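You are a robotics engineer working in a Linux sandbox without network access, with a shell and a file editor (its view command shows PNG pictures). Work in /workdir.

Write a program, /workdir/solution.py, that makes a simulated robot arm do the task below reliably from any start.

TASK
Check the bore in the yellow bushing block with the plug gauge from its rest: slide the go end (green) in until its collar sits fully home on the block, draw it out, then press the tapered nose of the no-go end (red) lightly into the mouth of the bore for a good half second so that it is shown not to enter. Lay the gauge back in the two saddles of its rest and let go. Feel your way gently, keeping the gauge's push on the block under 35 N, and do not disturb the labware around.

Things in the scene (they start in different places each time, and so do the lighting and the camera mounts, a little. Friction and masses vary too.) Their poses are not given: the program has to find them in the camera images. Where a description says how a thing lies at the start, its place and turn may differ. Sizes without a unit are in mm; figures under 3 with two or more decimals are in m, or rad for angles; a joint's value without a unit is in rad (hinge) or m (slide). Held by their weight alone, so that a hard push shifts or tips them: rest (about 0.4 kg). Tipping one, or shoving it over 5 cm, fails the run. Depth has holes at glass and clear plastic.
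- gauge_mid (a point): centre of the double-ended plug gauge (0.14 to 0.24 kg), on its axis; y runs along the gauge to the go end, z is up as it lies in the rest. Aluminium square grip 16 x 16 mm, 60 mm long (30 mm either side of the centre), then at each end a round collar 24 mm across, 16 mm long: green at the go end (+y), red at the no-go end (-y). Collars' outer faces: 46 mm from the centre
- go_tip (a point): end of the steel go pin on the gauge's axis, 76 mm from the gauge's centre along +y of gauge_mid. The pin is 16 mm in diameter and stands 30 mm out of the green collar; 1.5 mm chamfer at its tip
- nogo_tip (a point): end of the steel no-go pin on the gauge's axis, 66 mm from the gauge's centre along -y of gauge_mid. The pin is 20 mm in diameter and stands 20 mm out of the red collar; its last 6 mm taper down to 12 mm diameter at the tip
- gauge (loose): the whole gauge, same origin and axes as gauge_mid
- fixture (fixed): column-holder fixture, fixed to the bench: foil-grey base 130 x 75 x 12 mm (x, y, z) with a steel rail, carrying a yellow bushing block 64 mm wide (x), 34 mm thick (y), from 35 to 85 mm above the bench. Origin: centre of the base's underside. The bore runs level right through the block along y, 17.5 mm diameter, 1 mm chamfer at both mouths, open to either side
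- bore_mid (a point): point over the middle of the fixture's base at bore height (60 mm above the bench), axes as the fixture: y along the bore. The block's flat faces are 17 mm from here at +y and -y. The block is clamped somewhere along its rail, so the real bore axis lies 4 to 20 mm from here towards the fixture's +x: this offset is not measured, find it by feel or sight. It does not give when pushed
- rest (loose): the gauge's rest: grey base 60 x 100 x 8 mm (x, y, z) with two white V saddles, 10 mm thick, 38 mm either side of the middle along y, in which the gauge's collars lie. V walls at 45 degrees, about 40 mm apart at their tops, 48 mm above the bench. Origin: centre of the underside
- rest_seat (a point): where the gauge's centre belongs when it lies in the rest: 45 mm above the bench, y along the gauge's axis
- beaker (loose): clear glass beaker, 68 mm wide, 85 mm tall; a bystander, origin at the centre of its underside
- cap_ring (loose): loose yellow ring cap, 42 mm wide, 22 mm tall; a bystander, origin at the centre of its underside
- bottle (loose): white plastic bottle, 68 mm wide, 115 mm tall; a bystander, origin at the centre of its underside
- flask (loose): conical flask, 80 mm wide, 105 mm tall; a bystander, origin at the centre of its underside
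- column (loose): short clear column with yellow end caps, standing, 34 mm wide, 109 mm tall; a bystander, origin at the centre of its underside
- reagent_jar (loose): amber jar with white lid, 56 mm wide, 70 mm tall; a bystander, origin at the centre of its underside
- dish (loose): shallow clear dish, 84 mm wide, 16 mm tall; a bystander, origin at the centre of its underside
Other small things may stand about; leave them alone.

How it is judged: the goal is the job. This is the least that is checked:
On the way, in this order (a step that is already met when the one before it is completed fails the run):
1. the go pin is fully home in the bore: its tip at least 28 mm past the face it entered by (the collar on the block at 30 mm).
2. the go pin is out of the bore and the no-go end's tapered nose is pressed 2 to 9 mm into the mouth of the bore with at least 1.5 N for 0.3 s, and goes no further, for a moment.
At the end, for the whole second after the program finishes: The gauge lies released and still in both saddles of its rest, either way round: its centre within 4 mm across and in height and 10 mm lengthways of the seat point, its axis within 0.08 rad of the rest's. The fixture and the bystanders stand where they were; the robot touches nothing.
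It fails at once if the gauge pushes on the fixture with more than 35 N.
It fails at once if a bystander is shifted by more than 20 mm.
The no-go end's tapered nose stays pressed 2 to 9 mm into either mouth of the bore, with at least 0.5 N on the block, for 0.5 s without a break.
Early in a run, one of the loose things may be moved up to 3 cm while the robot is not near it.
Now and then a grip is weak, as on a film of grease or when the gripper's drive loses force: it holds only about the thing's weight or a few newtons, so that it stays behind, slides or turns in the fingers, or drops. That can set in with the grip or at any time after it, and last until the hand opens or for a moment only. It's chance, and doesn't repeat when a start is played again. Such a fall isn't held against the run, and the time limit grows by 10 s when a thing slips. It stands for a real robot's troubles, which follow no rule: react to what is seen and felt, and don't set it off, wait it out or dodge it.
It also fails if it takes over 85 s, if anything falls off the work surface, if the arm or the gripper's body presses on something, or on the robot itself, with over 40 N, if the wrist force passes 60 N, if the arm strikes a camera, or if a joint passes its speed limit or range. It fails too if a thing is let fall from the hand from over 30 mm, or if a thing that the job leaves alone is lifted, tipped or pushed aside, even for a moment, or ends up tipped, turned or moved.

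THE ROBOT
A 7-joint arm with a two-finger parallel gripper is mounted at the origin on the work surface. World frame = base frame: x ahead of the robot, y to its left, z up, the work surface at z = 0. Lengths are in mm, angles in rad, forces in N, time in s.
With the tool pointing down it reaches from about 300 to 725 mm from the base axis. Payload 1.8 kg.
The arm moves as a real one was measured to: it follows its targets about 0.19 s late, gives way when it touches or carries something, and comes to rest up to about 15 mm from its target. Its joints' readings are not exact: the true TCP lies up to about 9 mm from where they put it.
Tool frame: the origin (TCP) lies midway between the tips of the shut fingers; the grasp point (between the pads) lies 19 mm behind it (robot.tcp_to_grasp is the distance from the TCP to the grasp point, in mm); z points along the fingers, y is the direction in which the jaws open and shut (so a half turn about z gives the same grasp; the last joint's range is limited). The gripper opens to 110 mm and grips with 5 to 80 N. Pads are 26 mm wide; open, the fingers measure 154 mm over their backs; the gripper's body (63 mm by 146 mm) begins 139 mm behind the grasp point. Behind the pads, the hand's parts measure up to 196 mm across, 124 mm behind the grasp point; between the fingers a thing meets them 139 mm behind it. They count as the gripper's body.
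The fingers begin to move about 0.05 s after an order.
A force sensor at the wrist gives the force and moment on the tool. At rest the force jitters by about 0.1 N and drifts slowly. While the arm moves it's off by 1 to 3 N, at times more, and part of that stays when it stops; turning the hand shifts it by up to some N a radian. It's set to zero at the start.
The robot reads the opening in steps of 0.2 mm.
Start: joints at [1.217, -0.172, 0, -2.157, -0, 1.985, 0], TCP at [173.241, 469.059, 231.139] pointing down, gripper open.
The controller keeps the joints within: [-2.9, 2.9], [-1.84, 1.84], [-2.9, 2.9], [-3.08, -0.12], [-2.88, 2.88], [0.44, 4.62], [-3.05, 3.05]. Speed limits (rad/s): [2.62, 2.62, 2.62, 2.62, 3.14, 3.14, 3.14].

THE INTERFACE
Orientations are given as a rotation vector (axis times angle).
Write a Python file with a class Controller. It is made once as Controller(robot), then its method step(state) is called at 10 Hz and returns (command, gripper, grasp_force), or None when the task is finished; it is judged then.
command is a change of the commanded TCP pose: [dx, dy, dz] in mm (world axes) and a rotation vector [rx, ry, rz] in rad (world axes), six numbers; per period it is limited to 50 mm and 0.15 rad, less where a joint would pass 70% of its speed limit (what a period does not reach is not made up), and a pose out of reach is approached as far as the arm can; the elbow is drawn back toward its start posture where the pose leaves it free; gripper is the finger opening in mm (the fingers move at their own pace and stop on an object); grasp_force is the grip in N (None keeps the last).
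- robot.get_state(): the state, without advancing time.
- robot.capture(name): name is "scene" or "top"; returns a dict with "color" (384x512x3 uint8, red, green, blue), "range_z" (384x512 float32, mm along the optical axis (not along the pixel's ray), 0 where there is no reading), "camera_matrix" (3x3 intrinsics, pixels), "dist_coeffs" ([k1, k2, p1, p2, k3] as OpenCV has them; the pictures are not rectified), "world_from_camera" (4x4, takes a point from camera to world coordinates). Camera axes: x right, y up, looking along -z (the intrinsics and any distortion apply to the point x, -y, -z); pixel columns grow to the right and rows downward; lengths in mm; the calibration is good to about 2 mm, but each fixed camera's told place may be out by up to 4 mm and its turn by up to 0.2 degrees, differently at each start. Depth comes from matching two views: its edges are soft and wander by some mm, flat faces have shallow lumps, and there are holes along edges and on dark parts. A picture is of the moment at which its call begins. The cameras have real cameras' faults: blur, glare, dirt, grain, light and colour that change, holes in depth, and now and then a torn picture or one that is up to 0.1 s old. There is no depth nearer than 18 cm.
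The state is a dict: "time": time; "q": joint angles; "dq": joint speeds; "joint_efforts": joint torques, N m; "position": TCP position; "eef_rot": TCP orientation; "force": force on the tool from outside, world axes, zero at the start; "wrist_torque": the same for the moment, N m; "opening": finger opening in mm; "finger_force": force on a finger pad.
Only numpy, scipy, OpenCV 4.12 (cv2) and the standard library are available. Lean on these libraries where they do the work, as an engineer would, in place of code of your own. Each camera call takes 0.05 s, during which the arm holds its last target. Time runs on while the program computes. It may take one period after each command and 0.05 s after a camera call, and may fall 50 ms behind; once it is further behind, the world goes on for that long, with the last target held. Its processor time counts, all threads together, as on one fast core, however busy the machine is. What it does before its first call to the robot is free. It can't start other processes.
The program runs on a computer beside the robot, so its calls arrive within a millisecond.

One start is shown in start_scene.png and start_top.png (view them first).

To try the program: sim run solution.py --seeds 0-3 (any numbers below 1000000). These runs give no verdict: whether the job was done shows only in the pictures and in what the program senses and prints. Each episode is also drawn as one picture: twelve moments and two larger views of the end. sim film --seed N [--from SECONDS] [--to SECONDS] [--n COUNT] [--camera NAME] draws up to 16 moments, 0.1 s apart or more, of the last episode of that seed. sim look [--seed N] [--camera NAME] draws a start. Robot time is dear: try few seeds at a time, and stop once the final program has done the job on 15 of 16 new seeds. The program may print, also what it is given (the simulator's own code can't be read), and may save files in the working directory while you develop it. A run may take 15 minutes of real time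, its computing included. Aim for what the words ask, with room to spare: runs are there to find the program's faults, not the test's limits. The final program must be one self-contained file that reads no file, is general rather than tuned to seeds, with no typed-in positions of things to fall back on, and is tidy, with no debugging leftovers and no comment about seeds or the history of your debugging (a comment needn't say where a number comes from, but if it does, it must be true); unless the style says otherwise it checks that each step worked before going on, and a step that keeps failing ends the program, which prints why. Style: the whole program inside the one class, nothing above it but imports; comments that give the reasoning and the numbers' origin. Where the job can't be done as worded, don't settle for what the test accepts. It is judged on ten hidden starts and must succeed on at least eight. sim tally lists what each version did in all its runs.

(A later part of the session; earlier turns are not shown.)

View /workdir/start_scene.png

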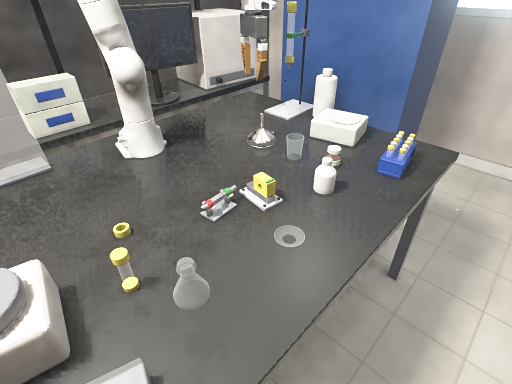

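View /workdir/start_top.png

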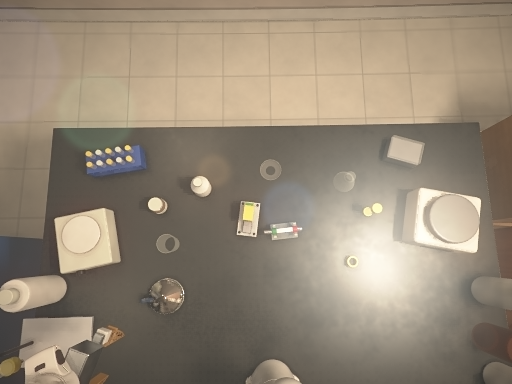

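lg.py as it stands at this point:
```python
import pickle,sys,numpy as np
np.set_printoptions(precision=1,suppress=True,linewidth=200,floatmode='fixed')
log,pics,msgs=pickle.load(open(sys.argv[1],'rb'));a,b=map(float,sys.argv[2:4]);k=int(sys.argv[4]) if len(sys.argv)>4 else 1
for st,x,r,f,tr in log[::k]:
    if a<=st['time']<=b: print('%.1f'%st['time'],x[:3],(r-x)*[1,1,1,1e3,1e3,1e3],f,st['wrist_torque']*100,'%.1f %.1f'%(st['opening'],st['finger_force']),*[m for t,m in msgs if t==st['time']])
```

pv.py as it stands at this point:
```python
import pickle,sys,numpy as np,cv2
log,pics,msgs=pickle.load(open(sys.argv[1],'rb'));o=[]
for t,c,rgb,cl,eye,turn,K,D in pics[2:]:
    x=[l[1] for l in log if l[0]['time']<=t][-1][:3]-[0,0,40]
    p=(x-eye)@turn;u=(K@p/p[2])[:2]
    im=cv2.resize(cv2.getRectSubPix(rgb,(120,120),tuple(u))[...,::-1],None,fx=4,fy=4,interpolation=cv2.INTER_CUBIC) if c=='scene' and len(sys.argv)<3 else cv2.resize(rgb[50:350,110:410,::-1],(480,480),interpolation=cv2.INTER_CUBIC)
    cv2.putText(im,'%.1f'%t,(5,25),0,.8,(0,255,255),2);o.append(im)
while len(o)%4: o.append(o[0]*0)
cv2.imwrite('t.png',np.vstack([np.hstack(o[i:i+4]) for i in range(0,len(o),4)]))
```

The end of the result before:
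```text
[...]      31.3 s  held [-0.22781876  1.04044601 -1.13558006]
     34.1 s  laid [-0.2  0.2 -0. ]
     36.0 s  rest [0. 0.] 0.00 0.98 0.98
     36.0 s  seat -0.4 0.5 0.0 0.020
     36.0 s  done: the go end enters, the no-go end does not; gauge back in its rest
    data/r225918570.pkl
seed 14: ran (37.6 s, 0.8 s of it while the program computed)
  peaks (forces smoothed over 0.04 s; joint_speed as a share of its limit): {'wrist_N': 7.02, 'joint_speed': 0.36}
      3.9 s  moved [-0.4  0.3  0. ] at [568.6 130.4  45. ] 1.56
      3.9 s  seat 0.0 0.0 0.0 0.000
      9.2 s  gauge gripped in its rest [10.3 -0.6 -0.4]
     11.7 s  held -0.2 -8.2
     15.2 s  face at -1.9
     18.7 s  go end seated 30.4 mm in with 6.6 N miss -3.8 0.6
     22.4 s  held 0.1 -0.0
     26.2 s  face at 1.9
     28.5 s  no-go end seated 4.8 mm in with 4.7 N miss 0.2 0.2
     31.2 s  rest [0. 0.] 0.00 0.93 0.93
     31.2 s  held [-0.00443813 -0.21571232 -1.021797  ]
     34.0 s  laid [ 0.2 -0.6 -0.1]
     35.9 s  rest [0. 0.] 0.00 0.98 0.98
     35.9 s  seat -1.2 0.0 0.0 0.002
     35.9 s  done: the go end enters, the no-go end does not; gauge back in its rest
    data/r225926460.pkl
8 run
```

```bash
cd /workdir; python3 lg.py data/r225875270.pkl 13.8 22.5; python3 lg.py data/r225894626.pkl 36.5 45;  python3 lg.py data/r225894626.pkl 14.3 15.5; python3 lg.py data/r225894626.pkl 67 73 2
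```

```bash
cd /workdir; python3 pv.py data/r225894626.pkl
```

View /workdir/t.png

```text
13.9 [ 545.9 -160.5   58.1] [ 1.1  3.3  0.8 -2.9 -2.7 -0.7] [ 0.0  0.0 -0.1] [-4.1  1.6 -0.0] 12.5 45.8
14.0 [ 546.5 -158.5   58.0] [ 0.8  3.3  0.9 -2.5 -2.5 -0.7] [ 0.0 -0.0 -0.0] [-5.3  1.4  0.4] 12.5 45.8
14.1 [ 547.1 -156.7   58.0] [ 0.6  3.5  0.9 -1.9 -2.0 -0.4] [ 0.1 -0.0 -0.1] [-5.7  0.2 -0.7] 12.5 45.8
14.2 [ 547.4 -155.3   58.2] [ 0.6  4.0  0.7 -0.7 -1.6 -0.6] [-0.2 -1.1 -0.0] [-43.6   9.6   0.5] 12.5 45.8
14.3 [ 547.4 -155.2   58.5] [ 0.9  5.3  0.4  1.5 -1.5  0.3] [-0.2 -1.9 -0.4] [-67.2   8.0  -1.6] 12.5 45.8
14.4 [ 547.3 -155.2   58.7] [ 2.2  5.6  0.2  1.7 -1.3  1.0] [-0.2 -2.3 -0.4] [-82.7   7.8  -1.6] 12.5 45.8 face at 2.0
14.5 [ 547.3 -155.1   58.7] [ 3.3  5.6  0.3  0.9 -1.1  1.4] [-0.4 -2.6 -0.4] [-93.3  16.2  -0.5] 12.5 45.8
14.6 [ 547.3 -155.1   58.6] [ 4.5  5.8  0.3 -0.4 -0.9  2.0] [-0.6 -2.5 -0.4] [-90.2  21.3   0.9] 12.5 45.8
14.7 [ 547.3 -155.1   58.5] [ 5.6  5.9  0.4 -1.4 -0.7  2.5] [-0.9 -2.4 -0.4] [-86.5  33.8   3.1] 12.5 45.8
14.8 [ 547.8 -155.2   58.4] [ 6.2  5.9  0.5 -1.6 -0.4  2.5] [-1.1 -2.8 -0.6] [-98.0  38.5   4.4] 12.5 45.8
14.9 [ 548.9 -155.4   58.6] [ 6.2  5.9  0.3 -1.2  0.7  2.2] [-1.1 -2.8 -0.1] [-98.6  38.8   4.2] 12.5 45.8
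15.0 [ 550.5 -155.7   58.8] [ 5.7  6.0  0.2 -0.8  2.1  1.9] [-1.1 -2.8 -0.0] [-99.4  40.1   4.8] 12.5 45.8
15.1 [ 552.2 -155.9   58.8] [ 5.1  6.1  0.1 -0.4  3.3  1.5] [-1.1 -2.9  0.1] [-102.0   39.7    5.0] 12.5 45.8
15.2 [ 553.6 -156.2   58.8] [ 4.8  6.1  0.1 -0.2  3.3  1.1] [-1.2 -2.9 -0.0] [-101.6   41.1    6.8] 12.5 45.8
15.3 [ 554.8 -156.4   58.8] [ 4.6  6.1  0.2 -0.5  2.8  0.8] [-1.1 -2.8 -0.4] [-97.7  40.0   6.6] 12.5 45.8
15.4 [ 556.0 -156.5   58.7] [ 4.6  6.4  0.2 -0.9  2.4  0.5] [-1.0 -2.4  0.1] [-85.6  35.6   5.1] 12.5 45.8
15.5 [ 558.0 -155.5   58.9] [ 1.5  8.2  0.0 -1.2  3.5 -1.8] [ 0.1 -0.8  0.3] [-31.1  -2.2  -2.8] 12.5 45.8
15.6 [ 560.5 -152.6   59.1] [-0.5  7.7 -0.3 -2.4  4.7 -4.7] [-0.1 -0.1 -0.1] [-7.7  3.9  3.5] 12.5 45.8
15.7 [ 561.2 -149.5   59.0] [-0.8  7.1 -0.1 -3.0  4.4 -4.7] [-0.4 -0.0  0.3] [-5.3 14.6  0.2] 12.5 45.8
15.8 [ 561.5 -147.0   58.8] [-0.6  7.0  0.1 -2.0  3.2 -2.8] [-0.2  0.0  0.4] [-4.4  9.1 -0.1] 12.5 45.8
15.9 [ 561.8 -144.6   58.7] [-0.5  7.1  0.2 -0.9  2.1 -1.3] [-0.3  0.0  0.1] [-4.2 12.6  2.2] 12.5 45.8
16.0 [ 562.1 -142.3   58.6] [-0.4  7.2  0.3 -0.2  1.4 -0.7] [-0.2  0.0  0.5] [-4.7  7.3 -0.1] 12.5 45.8
16.1 [ 562.4 -139.6   58.5] [-0.2  7.0  0.4 -0.5  1.0  0.2] [0.0 0.0 0.2] [-4.8  1.4 -0.3] 12.5 45.8
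16.2 [ 562.7 -136.8   58.6] [-0.1  6.7  0.3 -1.2  1.0  0.8] [ 0.0  0.1 -0.2] [-3.1  1.6 -1.8] 12.5 45.8
16.3 [ 563.0 -134.1   58.7] [ 0.0  6.5  0.2 -1.6  1.0  1.0] [-0.0  0.0  0.2] [-4.4  2.6 -1.7] 12.5 45.8
16.4 [ 563.3 -131.7   58.8] [ 0.2  6.5  0.0 -1.1  0.9  0.8] [0.0 0.0 0.1] [-4.6  2.1 -1.3] 12.5 45.8
16.5 [ 563.6 -129.4   58.9] [ 0.4  6.7 -0.0 -0.3  0.5  0.5] [ 0.0  0.0 -0.0] [-4.5  1.6 -0.6] 12.5 45.8
16.6 [ 563.8 -127.5   58.9] [ 0.7  7.2  0.0  1.0 -0.0  0.1] [-0.3 -1.9  0.2] [-69.4  11.8  -1.4] 12.5 45.8
16.7 [ 563.7 -127.4   58.9] [ 1.1  9.6 -0.1  3.0 -0.4  1.3] [-0.6 -2.3  0.5] [-82.2  22.3  -1.8] 12.5 45.8
16.8 [ 563.7 -127.4   58.9] [ 1.6 12.0 -0.1  3.0 -0.5  1.5] [-0.6 -2.6  0.4] [-93.7  22.6  -2.6] 12.5 45.8
16.9 [ 563.8 -127.3   58.9] [ 2.0 14.2 -0.1  3.0 -0.4  1.4] [-0.9 -3.6  0.5] [-126.1   33.0   -1.5] 12.5 45.8
17.0 [ 563.8 -127.0   58.9] [ 2.3 16.0 -0.1  2.8 -0.4  1.1] [-0.9 -3.8  0.4] [-131.8   32.8   -1.1] 12.5 45.8
17.1 [ 564.0 -125.9   58.9] [ 2.4 17.1 -0.1  2.4 -0.3 -0.3] [-0.9 -3.8  0.5] [-133.1   33.2   -1.3] 12.5 45.8
17.2 [ 564.4 -124.3   59.0] [ 0.0  0.0  0.0  1.7 -0.1 -1.6] [-1.0 -3.8  1.1] [-131.6   34.3   -0.4] 12.5 45.8
17.3 [ 564.7 -122.6   59.0] [-0.3 -1.7 -0.0  0.9  0.1 -2.0] [-0.9 -3.5  1.0] [-122.8   33.2    2.0] 12.5 45.8
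17.4 [ 564.6 -123.2   59.0] [-0.2 -1.2 -0.0  0.6  0.2 -1.5] [0.1 0.2 0.1] [ 1.4 -1.2 -0.8] 12.5 45.8
17.5 [ 564.3 -124.5   59.0] [ 0.1  0.2 -0.0  0.5  0.2  0.9] [-0.0 -0.1 -0.1] [-8.1  2.7 -1.5] 15.6 4.5
17.6 [ 564.4 -124.8   59.3] [ 0.0  0.4 -0.3  0.6  0.7  1.3] [0.1 0.1 1.3] [-0.2 -1.8  0.1] 20.1 0.0
17.7 [ 564.5 -124.8   59.5] [-0.1  0.4 -0.5  0.7  1.0  1.3] [0.0 0.1 1.3] [-2.4  2.1 -0.4] 25.4 0.0
17.8 [ 564.5 -124.8   59.5] [-0.1  0.4 -0.5  0.7  1.0  1.3] [-0.0  0.0  1.4] [-3.8  2.5 -0.6] 27.7 0.0
17.9 [ 564.5 -124.8   59.5] [-0.1  0.4 -0.5  0.7  1.0  1.3] [-0.0 -0.0  1.5] [-5.7  2.5 -1.0] 24.3 0.0
18.0 [ 564.5 -124.8   59.5] [-0.1  0.4 -0.5  0.7  1.0  1.3] [ 0.0 -0.0  1.8] [-6.1  1.2 -1.0] 19.2 0.0
18.1 [ 564.5 -124.8   59.5] [-0.1  0.5 -0.5  0.7  1.1  1.3] [-0.2 -0.1  1.5] [-9.2 10.1  0.6] 11.8 60.1
18.2 [ 564.5 -124.8   59.5] [-0.1  0.5 -0.5  0.7  1.1  1.3] [-0.3 -0.1  1.6] [-9.4 13.8  1.3] 11.6 60.0
18.3 [ 564.5 -124.8   59.5] [-0.9 -3.4 -0.2  0.7  1.1  1.3] [-0.3 -0.1  1.6] [-9.7 12.3  1.5] 11.6 60.0
18.4 [ 564.5 -124.8   59.5] [-1.6 -6.8  0.2  0.7  1.1  1.3] [-0.3 -0.1  1.7] [-10.0  12.8   1.9] 11.6 60.0
18.5 [ 564.5 -125.0   59.6] [-2.1 -9.7  0.5  0.7  1.1  0.3] [0.1 1.4 1.5] [41.6 -0.0 -0.0] 11.6 60.0
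18.6 [ 564.3 -125.9   59.6] [ -2.5 -11.9   0.4   0.7   1.2  -1.0] [0.4 1.0 0.5] [ 28.6 -12.6  -2.6] 11.6 60.0
18.7 [ 563.7 -128.5   59.6] [ -2.5 -12.7   0.3   0.7   1.2  -0.9] [ 0.4  0.4 -1.0] [  7.0 -10.0  -2.0] 11.6 60.0
18.8 [ 562.8 -132.4   59.6] [ -2.2 -12.2   0.1   0.8   1.2  -0.1] [ 0.2  0.0 -1.1] [-3.6 -4.8 -2.7] 11.6 60.0
18.9 [ 561.8 -136.7   59.6] [ -1.7 -11.3  -0.1   1.1   1.1   0.7] [ 0.5 -0.0 -1.3] [ -6.8 -13.7  -3.5] 11.6 60.0
19.0 [ 560.8 -140.7   59.6] [ -1.3 -10.8  -0.3   1.5   1.0   1.4] [ 0.6 -0.0 -0.8] [ -6.2 -18.7  -5.0] 11.6 60.0
19.1 [ 560.3 -144.2   59.6] [ -1.3 -10.7  -0.2   1.8   1.2   1.3] [0.4 0.0 0.0] [ -3.6 -10.2  -4.9] 11.6 60.0
19.2 [ 559.8 -147.6   59.3] [ -1.4 -10.7   0.1   2.1   0.9   0.5] [ 0.1  0.1 -0.6] [-2.4 -1.5 -1.4] 11.6 60.0
19.3 [ 559.1 -151.0   59.0] [ -1.3 -10.7   0.3   2.4   0.4  -0.1] [0.1 0.1 0.6] [-2.8  0.2 -0.6] 11.6 60.0
19.4 [ 558.3 -154.6   59.0] [ -1.7 -13.0   0.3   2.6  -0.0  -0.4] [ 0.0  0.1 -0.5] [-2.3  1.6 -1.1] 11.6 60.0
19.5 [ 557.6 -158.2   59.1] [ -2.0 -15.2   0.2   3.0  -0.1  -0.6] [0.0 0.1 1.1] [-1.0  1.3 -0.4] 11.6 60.0
19.6 [ 556.9 -162.3   59.2] [ -2.3 -16.9   0.1   3.4  -0.1  -0.9] [0.0 0.2 0.1] [ 2.1  2.1 -0.2] 11.6 60.0
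19.7 [ 555.9 -167.6   59.3] [ -2.4 -17.4   0.0   4.0  -0.3  -1.2] [ 0.0  0.2 -0.1] [ 0.5  1.5 -0.4] 11.6 60.0
19.8 [ 554.7 -173.8   59.3] [ -1.2 -11.2   0.1   4.7  -0.6  -1.1] [ 0.0  0.1 -0.1] [-2.1  1.7 -1.2] 11.6 60.0 the gauge slid in the fingers under the go end's push
19.9 [ 553.5 -180.2   59.2] [ 0.0 -4.9  1.2  5.4 -0.8 -1.0] [-0.0 -0.1  1.0] [-7.0  3.3 -0.2] 11.6 60.0
20.0 [ 552.6 -185.0   59.2] [ 0.9 -0.1  6.9  5.7 -0.6 -0.8] [ 0.0 -0.2  0.1] [-12.2   0.9  -1.1] 11.6 60.0
20.1 [ 552.2 -186.6   59.5] [ 1.3  1.6 18.0  5.2 -1.1 -0.9] [-0.1 -0.1 -0.4] [-7.4  4.1 -0.3] 11.6 60.0
20.2 [ 552.4 -186.7   60.9] [ 1.1  1.6 31.8  4.4 -2.6 -1.2] [-0.0 -0.0 -1.5] [-5.3  2.5  0.4] 11.6 60.0
20.3 [ 552.7 -186.7   65.7] [ 0.8  1.7 42.7  3.6 -4.6 -1.2] [-0.0  0.1 -1.7] [-2.8  2.7 -1.2] 11.6 60.0
20.4 [ 553.4 -186.8   75.5] [ 0.1  1.8 45.4  2.8 -5.7 -1.2] [-0.0  0.1 -2.2] [-2.2  2.2 -0.3] 11.6 60.0
20.5 [ 554.5 -187.0   90.2] [-1.0  2.3 37.8  2.5 -4.9 -1.0] [ 0.1  0.1 -0.0] [-3.2  0.4 -0.5] 11.6 60.0
20.6 [ 555.4 -187.1  107.1] [-2.1  5.2 22.8  2.8 -2.0  0.3] [0.1 0.0 1.3] [-4.4 -2.5  0.1] 11.6 60.0
20.7 [ 555.2 -186.8  121.8] [-2.4 12.3  8.1  3.4  2.0  3.4] [ 0.2 -0.0  0.4] [-6.0 -4.1 -0.8] 11.6 60.0
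20.8 [ 553.9 -185.4  131.1] [-2.2 24.0 -1.2  3.4  4.1  7.7] [-0.3 -0.0  0.1] [-6.0 12.8 -0.1] 11.6 60.0
20.9 [ 554.3 -182.2  134.6] [-4.0 39.8 -4.7  3.6  7.9 13.4] [-0.0 -0.3  0.8] [-15.6   3.7  -0.3] 11.6 60.0
21.0 [ 553.3 -174.1  133.2] [-4.9 56.1 -3.3  1.2  4.2 20.4] [ 0.0 -0.5  0.6] [-22.3   1.9  -2.3] 11.6 60.0
21.1 [ 552.0 -159.7  130.1] [-5.6 70.5 -0.2 -2.9 -3.3 27.3] [-0.0 -0.6  0.4] [-23.6   2.7  -1.7] 11.6 60.0
21.2 [ 551.2 -138.7  127.6] [-7.3 81.1  2.3 -6.5 -8.7 32.6] [ 0.1 -0.5 -0.6] [-22.7  -0.4  -1.0] 11.6 60.0
21.3 [ 550.9 -111.8  126.8] [ -9.4  87.2   3.1  -8.5 -10.6  35.4] [ 0.2 -0.4 -0.4] [-17.8  -3.9  -1.5] 11.6 60.0
21.4 [549.8 -80.5 127.4] [-10.7  88.3   2.5  -8.6 -10.8  35.5] [ 0.3 -0.2  0.9] [-13.4  -7.3  -0.9] 11.6 60.0
21.5 [547.3 -46.6 128.7] [-10.5  84.5   1.2  -7.9 -10.4  33.5] [ 0.3  0.0 -0.8] [-4.2 -6.3 -1.5] 11.6 60.0
21.6 [543.7 -12.4 130.0] [-8.8 76.4 -0.1 -6.8 -9.9 29.6] [ 0.2  0.2 -0.4] [ 1.4 -3.4  0.3] 11.6 60.0
21.7 [539.5  20.1 130.8] [-6.2 64.9 -0.9 -5.5 -9.3 24.5] [ 0.1  0.3 -1.0] [ 5.4 -0.9 -2.2] 11.6 60.0
21.8 [535.4  49.2 131.0] [-3.2 50.9 -1.1 -4.3 -8.8 18.4] [ 0.0  0.4 -2.9] [ 9.6  1.3 -1.6] 11.6 60.0
21.9 [532.0  73.8 131.0] [-0.5 35.7 -1.1 -3.2 -8.3 11.9] [0.1 0.6 0.3] [14.2 -0.4 -1.8] 11.6 60.0
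22.0 [529.3  92.7 131.1] [ 1.9 21.0 -1.2 -2.3 -7.2  5.7] [0.1 0.6 0.2] [16.5 -0.1 -1.6] 11.6 60.0
22.1 [527.4 105.4 131.0] [ 3.7  9.2 -1.1 -1.9 -6.0  0.8] [ 0.0  0.6 -0.4] [14.5  1.5 -1.8] 11.6 60.0
22.2 [526.9 112.6 130.4] [ 4.3  2.0 -0.5 -1.9 -6.2 -2.2] [-0.0  0.4 -0.1] [ 9.8  3.5 -2.1] 11.6 60.0
22.3 [527.9 115.3 130.0] [ 3.3 -0.7 -0.1 -2.7 -6.3 -2.8] [0.1 0.4 0.3] [ 6.8  0.2 -0.6] 11.6 60.0
22.4 [529.4 114.7 129.6] [ 1.7 -0.1  0.3 -3.1 -6.0 -1.0] [0.1 0.2 0.7] [ 0.1 -2.7 -1.2] 11.6 60.0
22.5 [530.7 113.0 129.3] [ 0.4  1.7 -0.5 -2.7 -5.4  1.8] [ 0.3 -0.0 -0.2] [-5.8 -6.5 -1.9] 11.6 60.0 rest [0. 0.] 0.00 0.93 0.93 held [ -0.31803336  -5.83296533 -10.92694855]
36.5 [721.3 -54.7  61.1] [ 0.7 -5.4 -0.6  2.6  1.8  2.9] [-0.1 -0.1  0.1] [ -5.6 -10.3   3.4] 11.6 60.0
36.6 [722.0 -55.7  60.8] [ 0.3 -6.4 -0.3  0.0  2.7  2.7] [-0.0  0.1 -0.6] [ -1.1 -10.9   4.6] 11.6 60.0
36.7 [722.8 -57.0  60.4] [-0.2 -7.0  0.1 -3.0  3.7  2.7] [-0.0  0.1 -0.1] [ -0.4 -10.5   3.0] 11.6 60.0
36.8 [723.0 -58.1  60.2] [-0.1 -7.9  0.3 -5.3  3.3  1.9] [-0.3  0.9  0.1] [27.9 -3.1  2.7] 11.6 60.0
36.9 [722.9 -58.2  60.3] [ 0.2 -9.2  0.3 -5.7  2.3  0.8] [-0.3  1.7  0.2] [54.6 -2.6  3.0] 11.6 60.0
37.0 [722.8 -58.3  60.4] [-0.8 -9.5  0.1 -5.1  1.8  0.1] [-0.4  2.7 -0.0] [85.0  0.6  3.0] 11.6 60.0 face at 2.4
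37.1 [722.8 -58.4  60.4] [-1.9 -9.4  0.1 -3.9  1.7 -1.1] [-0.5  3.1 -0.0] [99.9  4.5  2.4] 11.6 60.0
37.2 [722.6 -58.4  60.3] [-2.9 -9.4  0.3 -2.5  1.1 -2.7] [ 0.3  3.3 -0.1] [106.3 -21.8   6.7] 11.6 60.0
37.3 [722.4 -58.5  59.9] [-3.7 -9.4  0.6 -0.2  0.8 -3.9] [0.2 3.2 0.2] [102.2 -19.9   7.4] 11.6 60.0
37.4 [722.0 -58.5  59.7] [-4.3 -9.8  0.8  1.5  1.1 -3.5] [0.2 2.7 0.3] [ 87.3 -18.2   5.9] 11.6 60.0
37.5 [721.1 -58.5  59.6] [ -4.4 -10.9   0.9   1.5   1.2  -2.8] [ 0.1  1.9 -0.4] [ 60.3 -16.4   5.6] 11.6 60.0
37.6 [719.8 -58.8  59.8] [ -4.2 -11.3   0.8   1.0   0.8  -2.1] [ 0.1  2.4 -0.6] [ 77.0 -16.5   5.1] 11.6 60.0
37.7 [718.3 -59.1  59.9] [ -3.7 -11.1   0.6  -1.3  -0.3  -0.6] [0.1 3.0 0.0] [ 98.1 -16.4   7.9] 11.6 60.0
37.8 [716.9 -59.4  60.2] [ -3.5 -10.7   0.4  -3.4  -0.7   0.8] [ 0.1  3.4 -0.3] [111.0 -16.0   8.0] 11.6 60.0
37.9 [715.7 -59.6  60.3] [ -3.4 -10.3   0.2  -2.9  -0.2   0.7] [0.2 3.4 0.0] [108.9 -18.9   8.9] 11.6 60.0
38.0 [714.6 -59.8  60.4] [-3.4 -9.9  0.2 -0.9  0.8 -1.0] [ 0.3  3.5 -0.1] [113.8 -23.0   8.4] 11.6 60.0
38.1 [713.3 -60.1  60.3] [-3.2 -9.7  0.2  1.1  1.3 -2.6] [ 0.3  3.2 -0.2] [102.8 -21.7   8.1] 11.6 60.0
38.2 [711.9 -60.2  60.4] [ -2.8 -10.7   0.2   1.6   1.5  -2.9] [0.2 1.9 0.0] [ 59.4 -19.4   5.3] 11.6 60.0
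38.3 [710.9 -61.0  60.7] [ -2.8 -10.8  -0.2   1.8   2.5  -1.8] [0.9 2.3 0.6] [ 73.1 -42.1  10.0] 11.6 60.0
38.4 [710.9 -61.4  61.7] [  2.0 -12.2   0.0   0.6   4.9  -0.6] [1.3 2.7 0.1] [ 87.3 -56.9  13.1] 11.6 60.0
38.5 [710.7 -61.6  62.3] [  2.8 -14.4  -0.5  -1.5   6.1   0.6] [1.1 3.3 0.0] [105.4 -47.3  14.8] 11.6 60.0
38.6 [711.1 -63.1  62.6] [  2.9 -15.4  -0.9  -1.7   7.1   1.1] [ 0.9  0.8 -0.0] [ 21.8 -42.5  10.0] 11.6 60.0
38.7 [711.9 -67.5  63.1] [  2.8 -13.4  -1.6   2.4   8.6   1.7] [ 1.6  0.9 -0.8] [ 25.1 -66.2  13.4] 11.6 60.0
38.8 [712.5 -71.7  62.9] [  3.1 -11.7  -1.4   3.4   8.9   0.7] [ 1.7  1.0 -0.1] [ 30.3 -68.3  14.2] 11.6 60.0
38.9 [713.1 -75.9  62.5] [ 3.0 -9.9 -0.9  3.3  7.5  0.4] [1.3 0.6 0.2] [ 17.8 -56.7  10.4] 11.6 60.0
39.0 [713.7 -79.6  62.2] [ 3.0 -8.7 -0.4  2.8  4.9  1.3] [1.1 0.5 1.0] [ 12.3 -48.2   9.6] 11.6 60.0
39.1 [714.3 -82.7  62.0] [ 2.9 -8.0 -0.2  2.2  2.6  2.0] [ 0.9  0.4 -0.0] [  9.8 -43.5   6.9] 11.6 60.0
39.2 [714.8 -85.4  62.0] [ 2.8 -7.8 -0.2  1.7  0.6  2.2] [ 0.7  0.3 -0.2] [  7.9 -36.8   6.1] 11.6 60.0
39.3 [715.2 -87.9  62.0] [ 2.7 -7.7 -0.2  1.3 -0.9  2.2] [0.6 0.3 0.1] [  6.0 -32.6   5.6] 11.6 60.0
39.4 [715.5 -89.5  61.8] [ 2.8 -8.6 -0.0 -0.1 -2.4  1.7] [0.3 1.2 0.0] [ 35.6 -21.4   3.8] 11.6 60.0
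39.5 [715.6 -89.7  61.6] [  3.0 -10.9   0.1  -1.8  -4.2   0.9] [-0.0  2.3  0.2] [ 74.7 -11.3   1.3] 11.6 60.0
39.6 [715.8 -89.8  61.6] [  3.2 -13.3   0.2  -2.3  -4.7   0.8] [-0.3  2.9  0.4] [93.5 -1.3  0.3] 11.6 60.0
39.7 [715.8 -89.9  61.4] [  3.5 -15.7   0.3  -2.3  -4.8   0.9] [-0.3  3.2  0.3] [103.7  -3.7   0.4] 11.6 60.0
39.8 [715.8 -90.0  61.5] [  3.7 -17.7   0.3  -2.3  -4.7   1.0] [-0.3  3.9 -0.0] [127.4  -1.5  -1.0] 11.6 60.0
39.9 [715.8 -90.1  61.5] [  3.9 -19.4   0.3  -2.3  -4.6   1.1] [-0.3  4.6 -0.1] [150.8  -3.5  -0.8] 11.6 60.0
40.0 [715.9 -90.3  61.5] [  4.1 -20.8   0.3  -2.2  -4.6   1.3] [-0.2  5.1 -0.1] [165.5  -4.3  -1.5] 11.6 60.0
40.1 [715.9 -90.4  61.5] [  4.3 -22.1   0.3  -2.2  -4.5   1.5] [-0.2  5.3 -0.1] [175.1  -4.7  -1.0] 11.6 60.0
40.2 [715.9 -90.5  61.5] [  4.4 -23.3   0.2  -2.2  -4.4   1.7] [-0.2  5.4 -0.1] [176.9  -4.1  -0.4] 11.6 60.0
40.3 [716.0 -91.0  61.6] [  4.5 -24.1   0.2  -2.2  -4.0   2.2] [-0.4  5.5  0.1] [181.7  -0.2  -0.4] 11.6 60.0
40.4 [716.2 -91.8  61.8] [  4.5 -24.6  -0.1  -2.1  -3.4   2.3] [-0.5  5.5  0.3] [181.4   4.4  -0.7] 11.6 60.0
40.5 [716.3 -92.9  62.1] [ 0.0  0.0  0.0 -2.0 -2.7  2.3] [-0.6  5.5 -0.1] [180.8   7.9  -2.3] 11.6 60.0
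40.6 [716.5 -94.0  62.4] [-0.2  1.0 -0.3 -1.9 -2.1  2.4] [-0.6  5.2  0.5] [168.8   6.9  -0.7] 11.6 60.0
40.7 [716.7 -93.3  62.0] [-0.3  0.4  0.1  3.9 -1.4 -0.4] [-0.2  0.1 -0.4] [-1.3 -4.9  1.4] 11.6 60.0
40.8 [717.5 -92.1  61.6] [-1.1 -0.8  0.6 13.4  0.4 -7.6] [-0.3 -0.0 -0.9] [-4.4 -3.3  0.9] 15.2 6.6
40.9 [717.9 -91.0  61.9] [-1.6 -1.9  0.3 12.5  1.1 -8.9] [-0.1  0.3  2.0] [ 7.6 -8.2  2.9] 19.8 0.0
41.0 [718.0 -92.3  62.5] [-1.7 -0.6 -0.4 10.9  2.3 -6.4] [0.0 0.2 2.0] [  3.7 -12.8   3.1] 25.4 0.0
41.1 [718.2 -94.6  63.8] [-1.9  1.7 -1.7  9.9  4.2 -2.8] [-0.1  0.1  2.5] [-0.1 -7.9  3.4] 27.7 0.0
41.2 [718.2 -96.2  64.7] [-1.9  3.3 -2.6  9.1  5.3 -0.3] [-0.1  0.0  2.8] [-2.4 -8.0  2.8] 24.3 0.0
41.3 [717.7 -96.5  64.6] [-1.4  3.6 -2.5  7.8  4.0  0.7] [-0.1  0.1  2.0] [-1.5 -7.1  3.0] 19.2 0.0
41.4 [717.4 -96.2  64.6] [-1.0  3.2 -2.4  6.6  2.8  0.8] [ 0.2 -0.4  2.0] [-18.0 -20.0   3.7] 11.8 60.1
41.5 [717.4 -96.2  64.6] [-1.0  3.3 -2.4  6.3  2.9  0.5] [ 0.2 -0.1  2.0] [ -7.7 -17.4   3.1] 11.6 60.0
41.6 [717.3 -96.2  64.6] [-1.0  3.4 -1.9  5.7  2.9  0.4] [ 0.1 -0.1  1.9] [ -7.7 -15.9   2.5] 11.6 60.0
41.7 [717.3 -96.2  64.5] [-1.4  6.8 -1.3  4.9  3.0  0.3] [ 0.1 -0.1  2.2] [ -8.5 -16.5   4.0] 11.6 60.0
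41.8 [717.3 -96.2  64.5] [-1.8 10.2 -0.8  4.2  3.0  0.4] [ 0.3 -0.2  2.1] [-11.4 -22.2   3.5] 11.6 60.0
41.9 [717.3 -96.1  64.5] [-2.1 13.1 -0.2  4.1  3.0  0.3] [ 0.4 -1.4  2.4] [-50.0 -24.5   2.9] 11.6 60.0
42.0 [717.3 -95.9  64.5] [-2.5 15.8  0.4  4.0  3.0  0.1] [ 0.3 -2.2  2.3] [-78.3 -23.8   2.3] 11.6 60.0
42.1 [717.1 -95.0  64.5] [-2.7 17.8  0.8  3.4  2.6 -0.3] [ 0.4 -1.7  1.7] [-61.5 -26.5   3.2] 11.6 60.0
42.2 [716.6 -91.5  64.0] [-2.6 17.6  1.6  1.5  1.3 -1.4] [ 0.2 -0.8  1.4] [-31.2 -19.9   3.5] 11.6 60.0
42.3 [715.9 -86.1  63.4] [-2.3 15.5  2.2 -0.8 -0.7 -2.7] [ 0.0 -0.4  0.5] [-16.4 -13.6   3.5] 11.6 60.0
42.4 [715.1 -80.8  63.1] [-2.0 13.5  2.5 -1.7 -2.7 -3.6] [ 0.1 -0.3  0.4] [-12.9 -15.5   3.5] 11.6 60.0
42.5 [714.2 -76.1  63.0] [-1.5 12.4  2.6 -1.9 -4.6 -4.2] [ 0.2 -0.1 -0.1] [ -7.7 -18.4   3.8] 11.6 60.0
42.6 [713.2 -72.2  62.9] [-1.0 11.9  2.9 -2.0 -6.3 -4.5] [ 0.4 -0.1  1.2] [ -7.3 -25.8   5.2] 11.6 60.0
42.7 [712.4 -68.9  62.8] [-0.6 12.0  3.0 -2.1 -7.5 -4.2] [ 0.1 -0.0 -0.1] [ -4.7 -14.5   2.8] 11.6 60.0
42.8 [711.2 -65.8  62.5] [ 0.1 12.3  3.4 -2.2 -9.3 -3.5] [ 0.0 -0.1 -0.4] [ -6.0 -12.9   2.4] 11.6 60.0
42.9 [710.5 -62.6  62.2] [ 0.0 15.1  3.7 -2.3 -9.9 -3.1] [ 0.1 -0.1 -0.1] [ -6.3 -14.1   2.4] 11.6 60.0
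43.0 [710.1 -59.3  62.1] [-0.3 17.7  3.7 -2.2 -9.8 -3.0] [ 0.0 -0.1 -0.2] [ -8.4 -13.4   3.2] 11.6 60.0
43.1 [709.7 -55.3  62.2] [-0.7 19.5  3.7 -2.3 -9.5 -2.8] [ 0.1 -0.2 -0.4] [-10.6 -15.2   2.8] 11.6 60.0
43.2 [709.2 -49.9  62.3] [-1.0 20.0  3.6 -2.7 -9.3 -2.8] [ 0.1 -0.1 -0.2] [ -8.7 -14.6   3.4] 11.6 60.0
43.3 [708.5 -43.6  62.3] [-0.3 13.6  3.5 -3.3 -9.2 -3.0] [ 0.1 -0.1  0.0] [ -7.4 -13.9   2.5] 11.6 60.0 the gauge slid in the fingers under the go end's push
43.4 [707.8 -37.0  62.4] [ 0.4  7.1  4.4 -3.8 -9.2 -3.1] [ 0.1  0.1 -0.2] [ -0.8 -14.5   3.1] 11.6 60.0
43.5 [707.2 -31.9  62.5] [ 1.0  2.0  9.7 -3.9 -8.9 -3.0] [ 0.0  0.2 -1.3] [  2.7 -13.8   1.7] 11.6 60.0
43.6 [706.8 -29.5  63.2] [ 1.4 -0.4 20.3 -3.8 -8.2 -2.5] [-0.2  0.2 -0.1] [ 1.7 -5.4  2.7] 11.6 60.0
43.7 [707.2 -29.3  65.2] [ 1.0 -0.7 34.0 -3.7 -5.8 -2.1] [ 0.1 -0.2 -0.2] [ -9.0 -15.3   3.6] 11.6 60.0
43.8 [707.6 -29.3  70.3] [ 0.6 -0.6 46.4 -3.6 -3.8 -2.1] [-0.0 -0.1 -1.0] [ -8.2 -11.5   2.8] 11.6 60.0
43.9 [707.9 -29.3  80.4] [ 0.3 -0.6 52.0 -3.6 -4.2 -2.2] [-0.0 -0.2 -0.9] [ -8.8 -11.0   4.2] 11.6 60.0
44.0 [708.4 -29.4  95.8] [-0.2 -0.6 47.8 -3.6 -4.0 -2.2] [-0.0 -0.2 -0.3] [ -8.9 -11.9   2.8] 11.6 60.0
44.1 [709.0 -29.4 114.3] [-0.8 -0.6 34.7 -3.5 -2.4 -1.3] [ 0.0 -0.1  0.3] [ -7.5 -12.8   2.8] 11.6 60.0
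44.2 [709.0 -29.4 132.1] [-1.2 -0.5 17.8 -3.4  0.0  3.2] [ 0.0 -0.1  1.2] [ -6.5 -12.8   3.9] 11.6 60.0
44.3 [708.6 -29.4 145.3] [-1.4 -0.3  4.6 -3.3  2.0 13.7] [ 0.1 -0.1  0.2] [ -6.1 -14.6   3.4] 11.6 60.0
44.4 [707.5 -29.3 151.7] [-1.4 -0.1 -1.8 -3.2  2.6 31.9] [-0.4 -0.1  1.7] [-5.6  0.6  2.7] 11.6 60.0
44.5 [707.4 -29.3 152.6] [-2.9  0.4 -2.7 -3.2  3.1 54.7] [ 0.3 -0.1  0.4] [ -7.1 -22.0   2.0] 11.6 60.0
44.6 [705.6 -29.2 150.5] [-3.4  0.9 -0.6 -3.4 -1.3 81.3] [ 0.1 -0.0  0.4] [ -5.3 -15.9   2.3] 11.6 60.0
44.7 [703.6 -29.2 148.2] [ -4.3   1.7   1.7  -3.4  -6.3 111.1] [ 0.0 -0.1 -1.3] [ -5.9 -12.6   2.7] 11.6 60.0
44.8 [702.2 -29.0 146.3] [ -6.5   2.5   3.6  -3.5  -9.5 143.5] [ 0.0 -0.1 -0.5] [ -7.6 -13.6   1.8] 11.6 60.0
44.9 [701.4 -28.2 145.2] [-10.0   2.9   4.7  -4.9  -9.3 177.1] [ 0.2 -0.1 -0.0] [ -7.6 -17.7   2.7] 11.6 60.0
14.4 [725.6 -29.9 147.1] [-0.2 -2.9 -3.4 -7.9 -2.8  1.0] [ 0.4 -0.1 -1.8] [ -4.7 -11.8   2.0] 13.4 60.0
14.5 [725.6 -30.1 147.1] [ -0.8  -4.2 -14.4  -7.0  -2.9   3.5] [ 0.4 -0.0 -1.8] [ -2.2 -12.0   2.3] 13.4 60.0
14.6 [725.3 -31.3 146.7] [ -0.6  -3.0 -14.0  -2.6  -3.8   1.0] [ 0.4 -0.0 -1.0] [ -3.3 -11.0   2.5] 13.6 24.3 the grip has gone weak (24 N)
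14.7 [725.2 -32.5 143.4] [-0.5 -1.9 -8.9 -1.2 -3.0 -0.3] [ 0.6 -0.1 -1.1] [ -6.5 -18.7   3.2] 12.3 61.5
14.8 [723.8 -33.5 137.8] [ 0.9 -0.9  3.2 -2.4 -4.9  0.7] [ 0.4 -0.2 -2.0] [ -7.1 -10.5   2.6] 11.6 60.0
14.9 [722.3 -33.7 134.7] [ 2.4 -0.7 13.2 -5.0 -8.0  1.6] [ 0.2 -0.1 -1.8] [-4.9 -4.5  3.5] 11.6 60.0
15.0 [722.8 -33.9 135.3] [ 1.8 -0.5 14.6 -4.6 -6.8  0.5] [ 0.3 -0.1 -2.4] [-5.2 -8.9  2.7] 11.6 60.0
15.1 [724.7 -34.1 139.0] [-0.2 -0.2 10.9 -1.8 -3.3  4.4] [ 0.3 -0.1 -2.7] [-5.9 -7.8  2.2] 11.6 60.0
15.2 [727.5 -33.9 144.0] [-3.5 -0.3  5.9  0.4  3.9 13.6] [ 0.7 -0.1 -0.7] [ -3.8 -22.6   2.2] 11.6 60.0
15.3 [728.5 -33.2 147.5] [-5.6 -0.7  2.4 -0.5  8.8 27.0] [ 0.5 -0.0 -1.6] [ -3.3 -15.7   3.1] 11.6 60.0
15.4 [727.0 -32.6 149.4] [-5.7 -0.8  0.5 -3.2  5.8 50.3] [ 0.3 -0.0 -1.9] [-2.1 -9.3  2.1] 11.6 60.0
15.5 [724.9 -32.6 150.3] [-5.8 -0.2 -0.4 -4.6  0.2 79.1] [ 0.0 -0.0 -1.9] [-2.5 -0.1  2.8] 11.6 60.0
67.1 [722.3 -58.3  60.2] [ 0.8 -9.7 -0.0  3.9  1.5 -4.9] [-0.4  2.1  0.0] [65.4  1.3  1.8] 11.6 60.0
67.3 [722.4 -58.4  60.2] [-1.5 -9.9  0.0 -1.3  2.1 -2.8] [-0.4  3.2  0.5] [104.7   3.3   3.7] 11.6 60.0
67.5 [722.1 -58.4  60.0] [ -3.4 -10.3   0.2  -1.6   1.7  -2.2] [0.1 2.7 0.4] [ 85.8 -14.5   6.6] 11.6 60.0
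67.7 [721.3 -58.4  60.0] [ -4.7 -11.7   0.2  -1.6   2.5  -1.6] [0.2 2.1 0.4] [ 65.2 -15.8   6.4] 11.6 60.0
67.9 [718.7 -59.0  59.5] [ -4.2 -11.4   0.7  -1.9   0.8  -0.3] [0.2 3.6 0.2] [116.2 -17.6   9.7] 11.6 60.0
68.1 [716.0 -59.4  59.5] [ -3.8 -10.9   0.7  -0.9   0.7  -0.3] [0.2 3.4 0.3] [111.5 -18.6   7.5] 11.6 60.0
68.3 [713.3 -59.8  59.8] [ -3.1 -11.5   0.5   0.7   1.3  -1.0] [0.3 2.4 0.4] [ 77.7 -19.7   6.5] 11.6 60.0
68.5 [710.5 -60.2  60.1] [ -2.5 -10.9   0.1  -1.1   0.5   0.6] [0.3 3.4 0.1] [110.5 -22.3   6.6] 11.6 60.0
68.7 [707.9 -60.4  60.1] [ -2.2 -10.8   0.1  -1.5   0.3   0.9] [0.2 3.2 0.1] [103.2 -17.3   5.3] 11.6 60.0
68.9 [705.3 -60.6  60.0] [ -1.8 -10.7   0.2   0.0  -0.2  -0.2] [0.2 3.0 0.4] [ 95.8 -18.0   5.3] 11.6 60.0
69.1 [703.0 -60.9  60.1] [  0.4 -11.3   1.2   0.1  -0.2   0.3] [0.3 2.7 0.3] [ 88.0 -19.4   6.8] 11.6 60.0
69.3 [702.6 -61.0  60.3] [  0.7 -10.8   3.2  -2.2  -0.2   1.4] [-0.1  3.4 -0.2] [110.6  -6.4   4.0] 11.6 60.0
69.5 [701.8 -61.1  61.5] [ 2.6 -9.9  2.2 -1.0 -0.2  0.2] [ 0.0  3.4 -0.5] [110.4 -11.7   5.9] 11.6 60.0
69.7 [701.3 -61.1  62.3] [ 5.3 -9.4  1.5  0.1 -0.2 -1.0] [-0.4  2.9 -0.7] [95.0  4.0  1.6] 11.6 60.0
69.9 [701.5 -61.1  62.8] [ 7.3 -9.7  0.9  0.0 -0.2 -0.2] [-0.6  2.6 -0.7] [82.4  9.1  1.0] 11.6 60.0
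70.1 [702.7 -60.9  64.5] [  8.3 -10.1  -0.8  -0.2  -1.6  -0.5] [-0.9  2.6 -0.2] [84.4 18.4 -0.4] 11.6 60.0
70.3 [705.3 -60.6  65.1] [  8.0 -10.5  -1.4  -0.6  -2.4  -0.8] [-1.1  2.7 -0.3] [86.9 24.7 -2.5] 11.6 60.0
70.5 [708.6 -60.2  64.8] [  6.9 -10.8  -1.1  -0.8  -1.4   0.9] [-1.0  2.7  0.2] [88.2 22.0 -2.3] 11.6 60.0
70.7 [711.8 -60.1  64.4] [  6.0 -11.4  -0.7  -0.9  -0.5   0.3] [-0.8  2.3  0.3] [72.5 16.8 -1.2] 11.6 60.0
70.9 [714.8 -64.4  63.3] [  1.1 -12.3   0.9   5.0   0.6   0.1] [-0.8  0.3 -0.2] [ 5.9 17.6 -3.1] 11.6 60.0
71.1 [714.8 -71.9  63.5] [ 1.7 -9.8  0.6  2.3  1.6  5.2] [ 0.1  0.3 -0.5] [  7.5 -14.8   5.1] 11.6 60.0
71.3 [716.2 -78.4  63.6] [ 1.0 -8.3  0.6 -0.2 -0.1  4.7] [-0.3  0.2 -0.4] [ 4.4 -1.9  1.5] 11.6 60.0
71.5 [716.9 -82.8  63.3] [ 0.9 -8.8  0.8 -0.3 -1.1  3.0] [-0.5  0.3 -0.9] [6.1 6.5 1.3] 11.6 60.0
71.7 [717.0 -87.1  63.5] [ 1.4 -9.5 -0.1 -0.2 -0.8  1.6] [-0.3  0.6 -1.5] [16.2 -1.3  3.1] 11.6 60.0
71.9 [717.3 -89.2  62.8] [  1.6 -11.5   0.3  -1.1  -1.4   0.0] [-1.1  2.3 -0.3] [72.3 27.6  0.9] 11.6 60.0
72.1 [717.4 -89.3  62.9] [  1.9 -16.3   0.1  -1.1  -1.3   0.2] [-1.3  3.3 -0.5] [107.7  33.9   0.1] 11.6 60.0
72.3 [717.4 -89.5  62.9] [  2.2 -19.8  -0.1  -1.1  -1.3  -0.2] [-1.3  4.6 -0.9] [150.4  32.1   0.5] 11.6 60.0
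72.5 [717.4 -89.6  62.9] [  2.4 -22.6  -0.4  -1.1  -1.3  -0.1] [-1.1  5.5 -1.1] [179.5  25.2   1.4] 11.6 60.0
72.7 [717.4 -89.7  62.9] [  2.6 -24.1  -0.8  -1.1  -1.3   0.0] [-0.9  6.1 -1.2] [201.4  19.4   2.1] 11.6 60.0
72.9 [717.3 -89.7  62.8] [  2.9 -25.2  -1.1  -1.1  -1.3   0.1] [-0.6  6.1 -0.9] [201.9  11.1   2.8] 11.6 60.0
```

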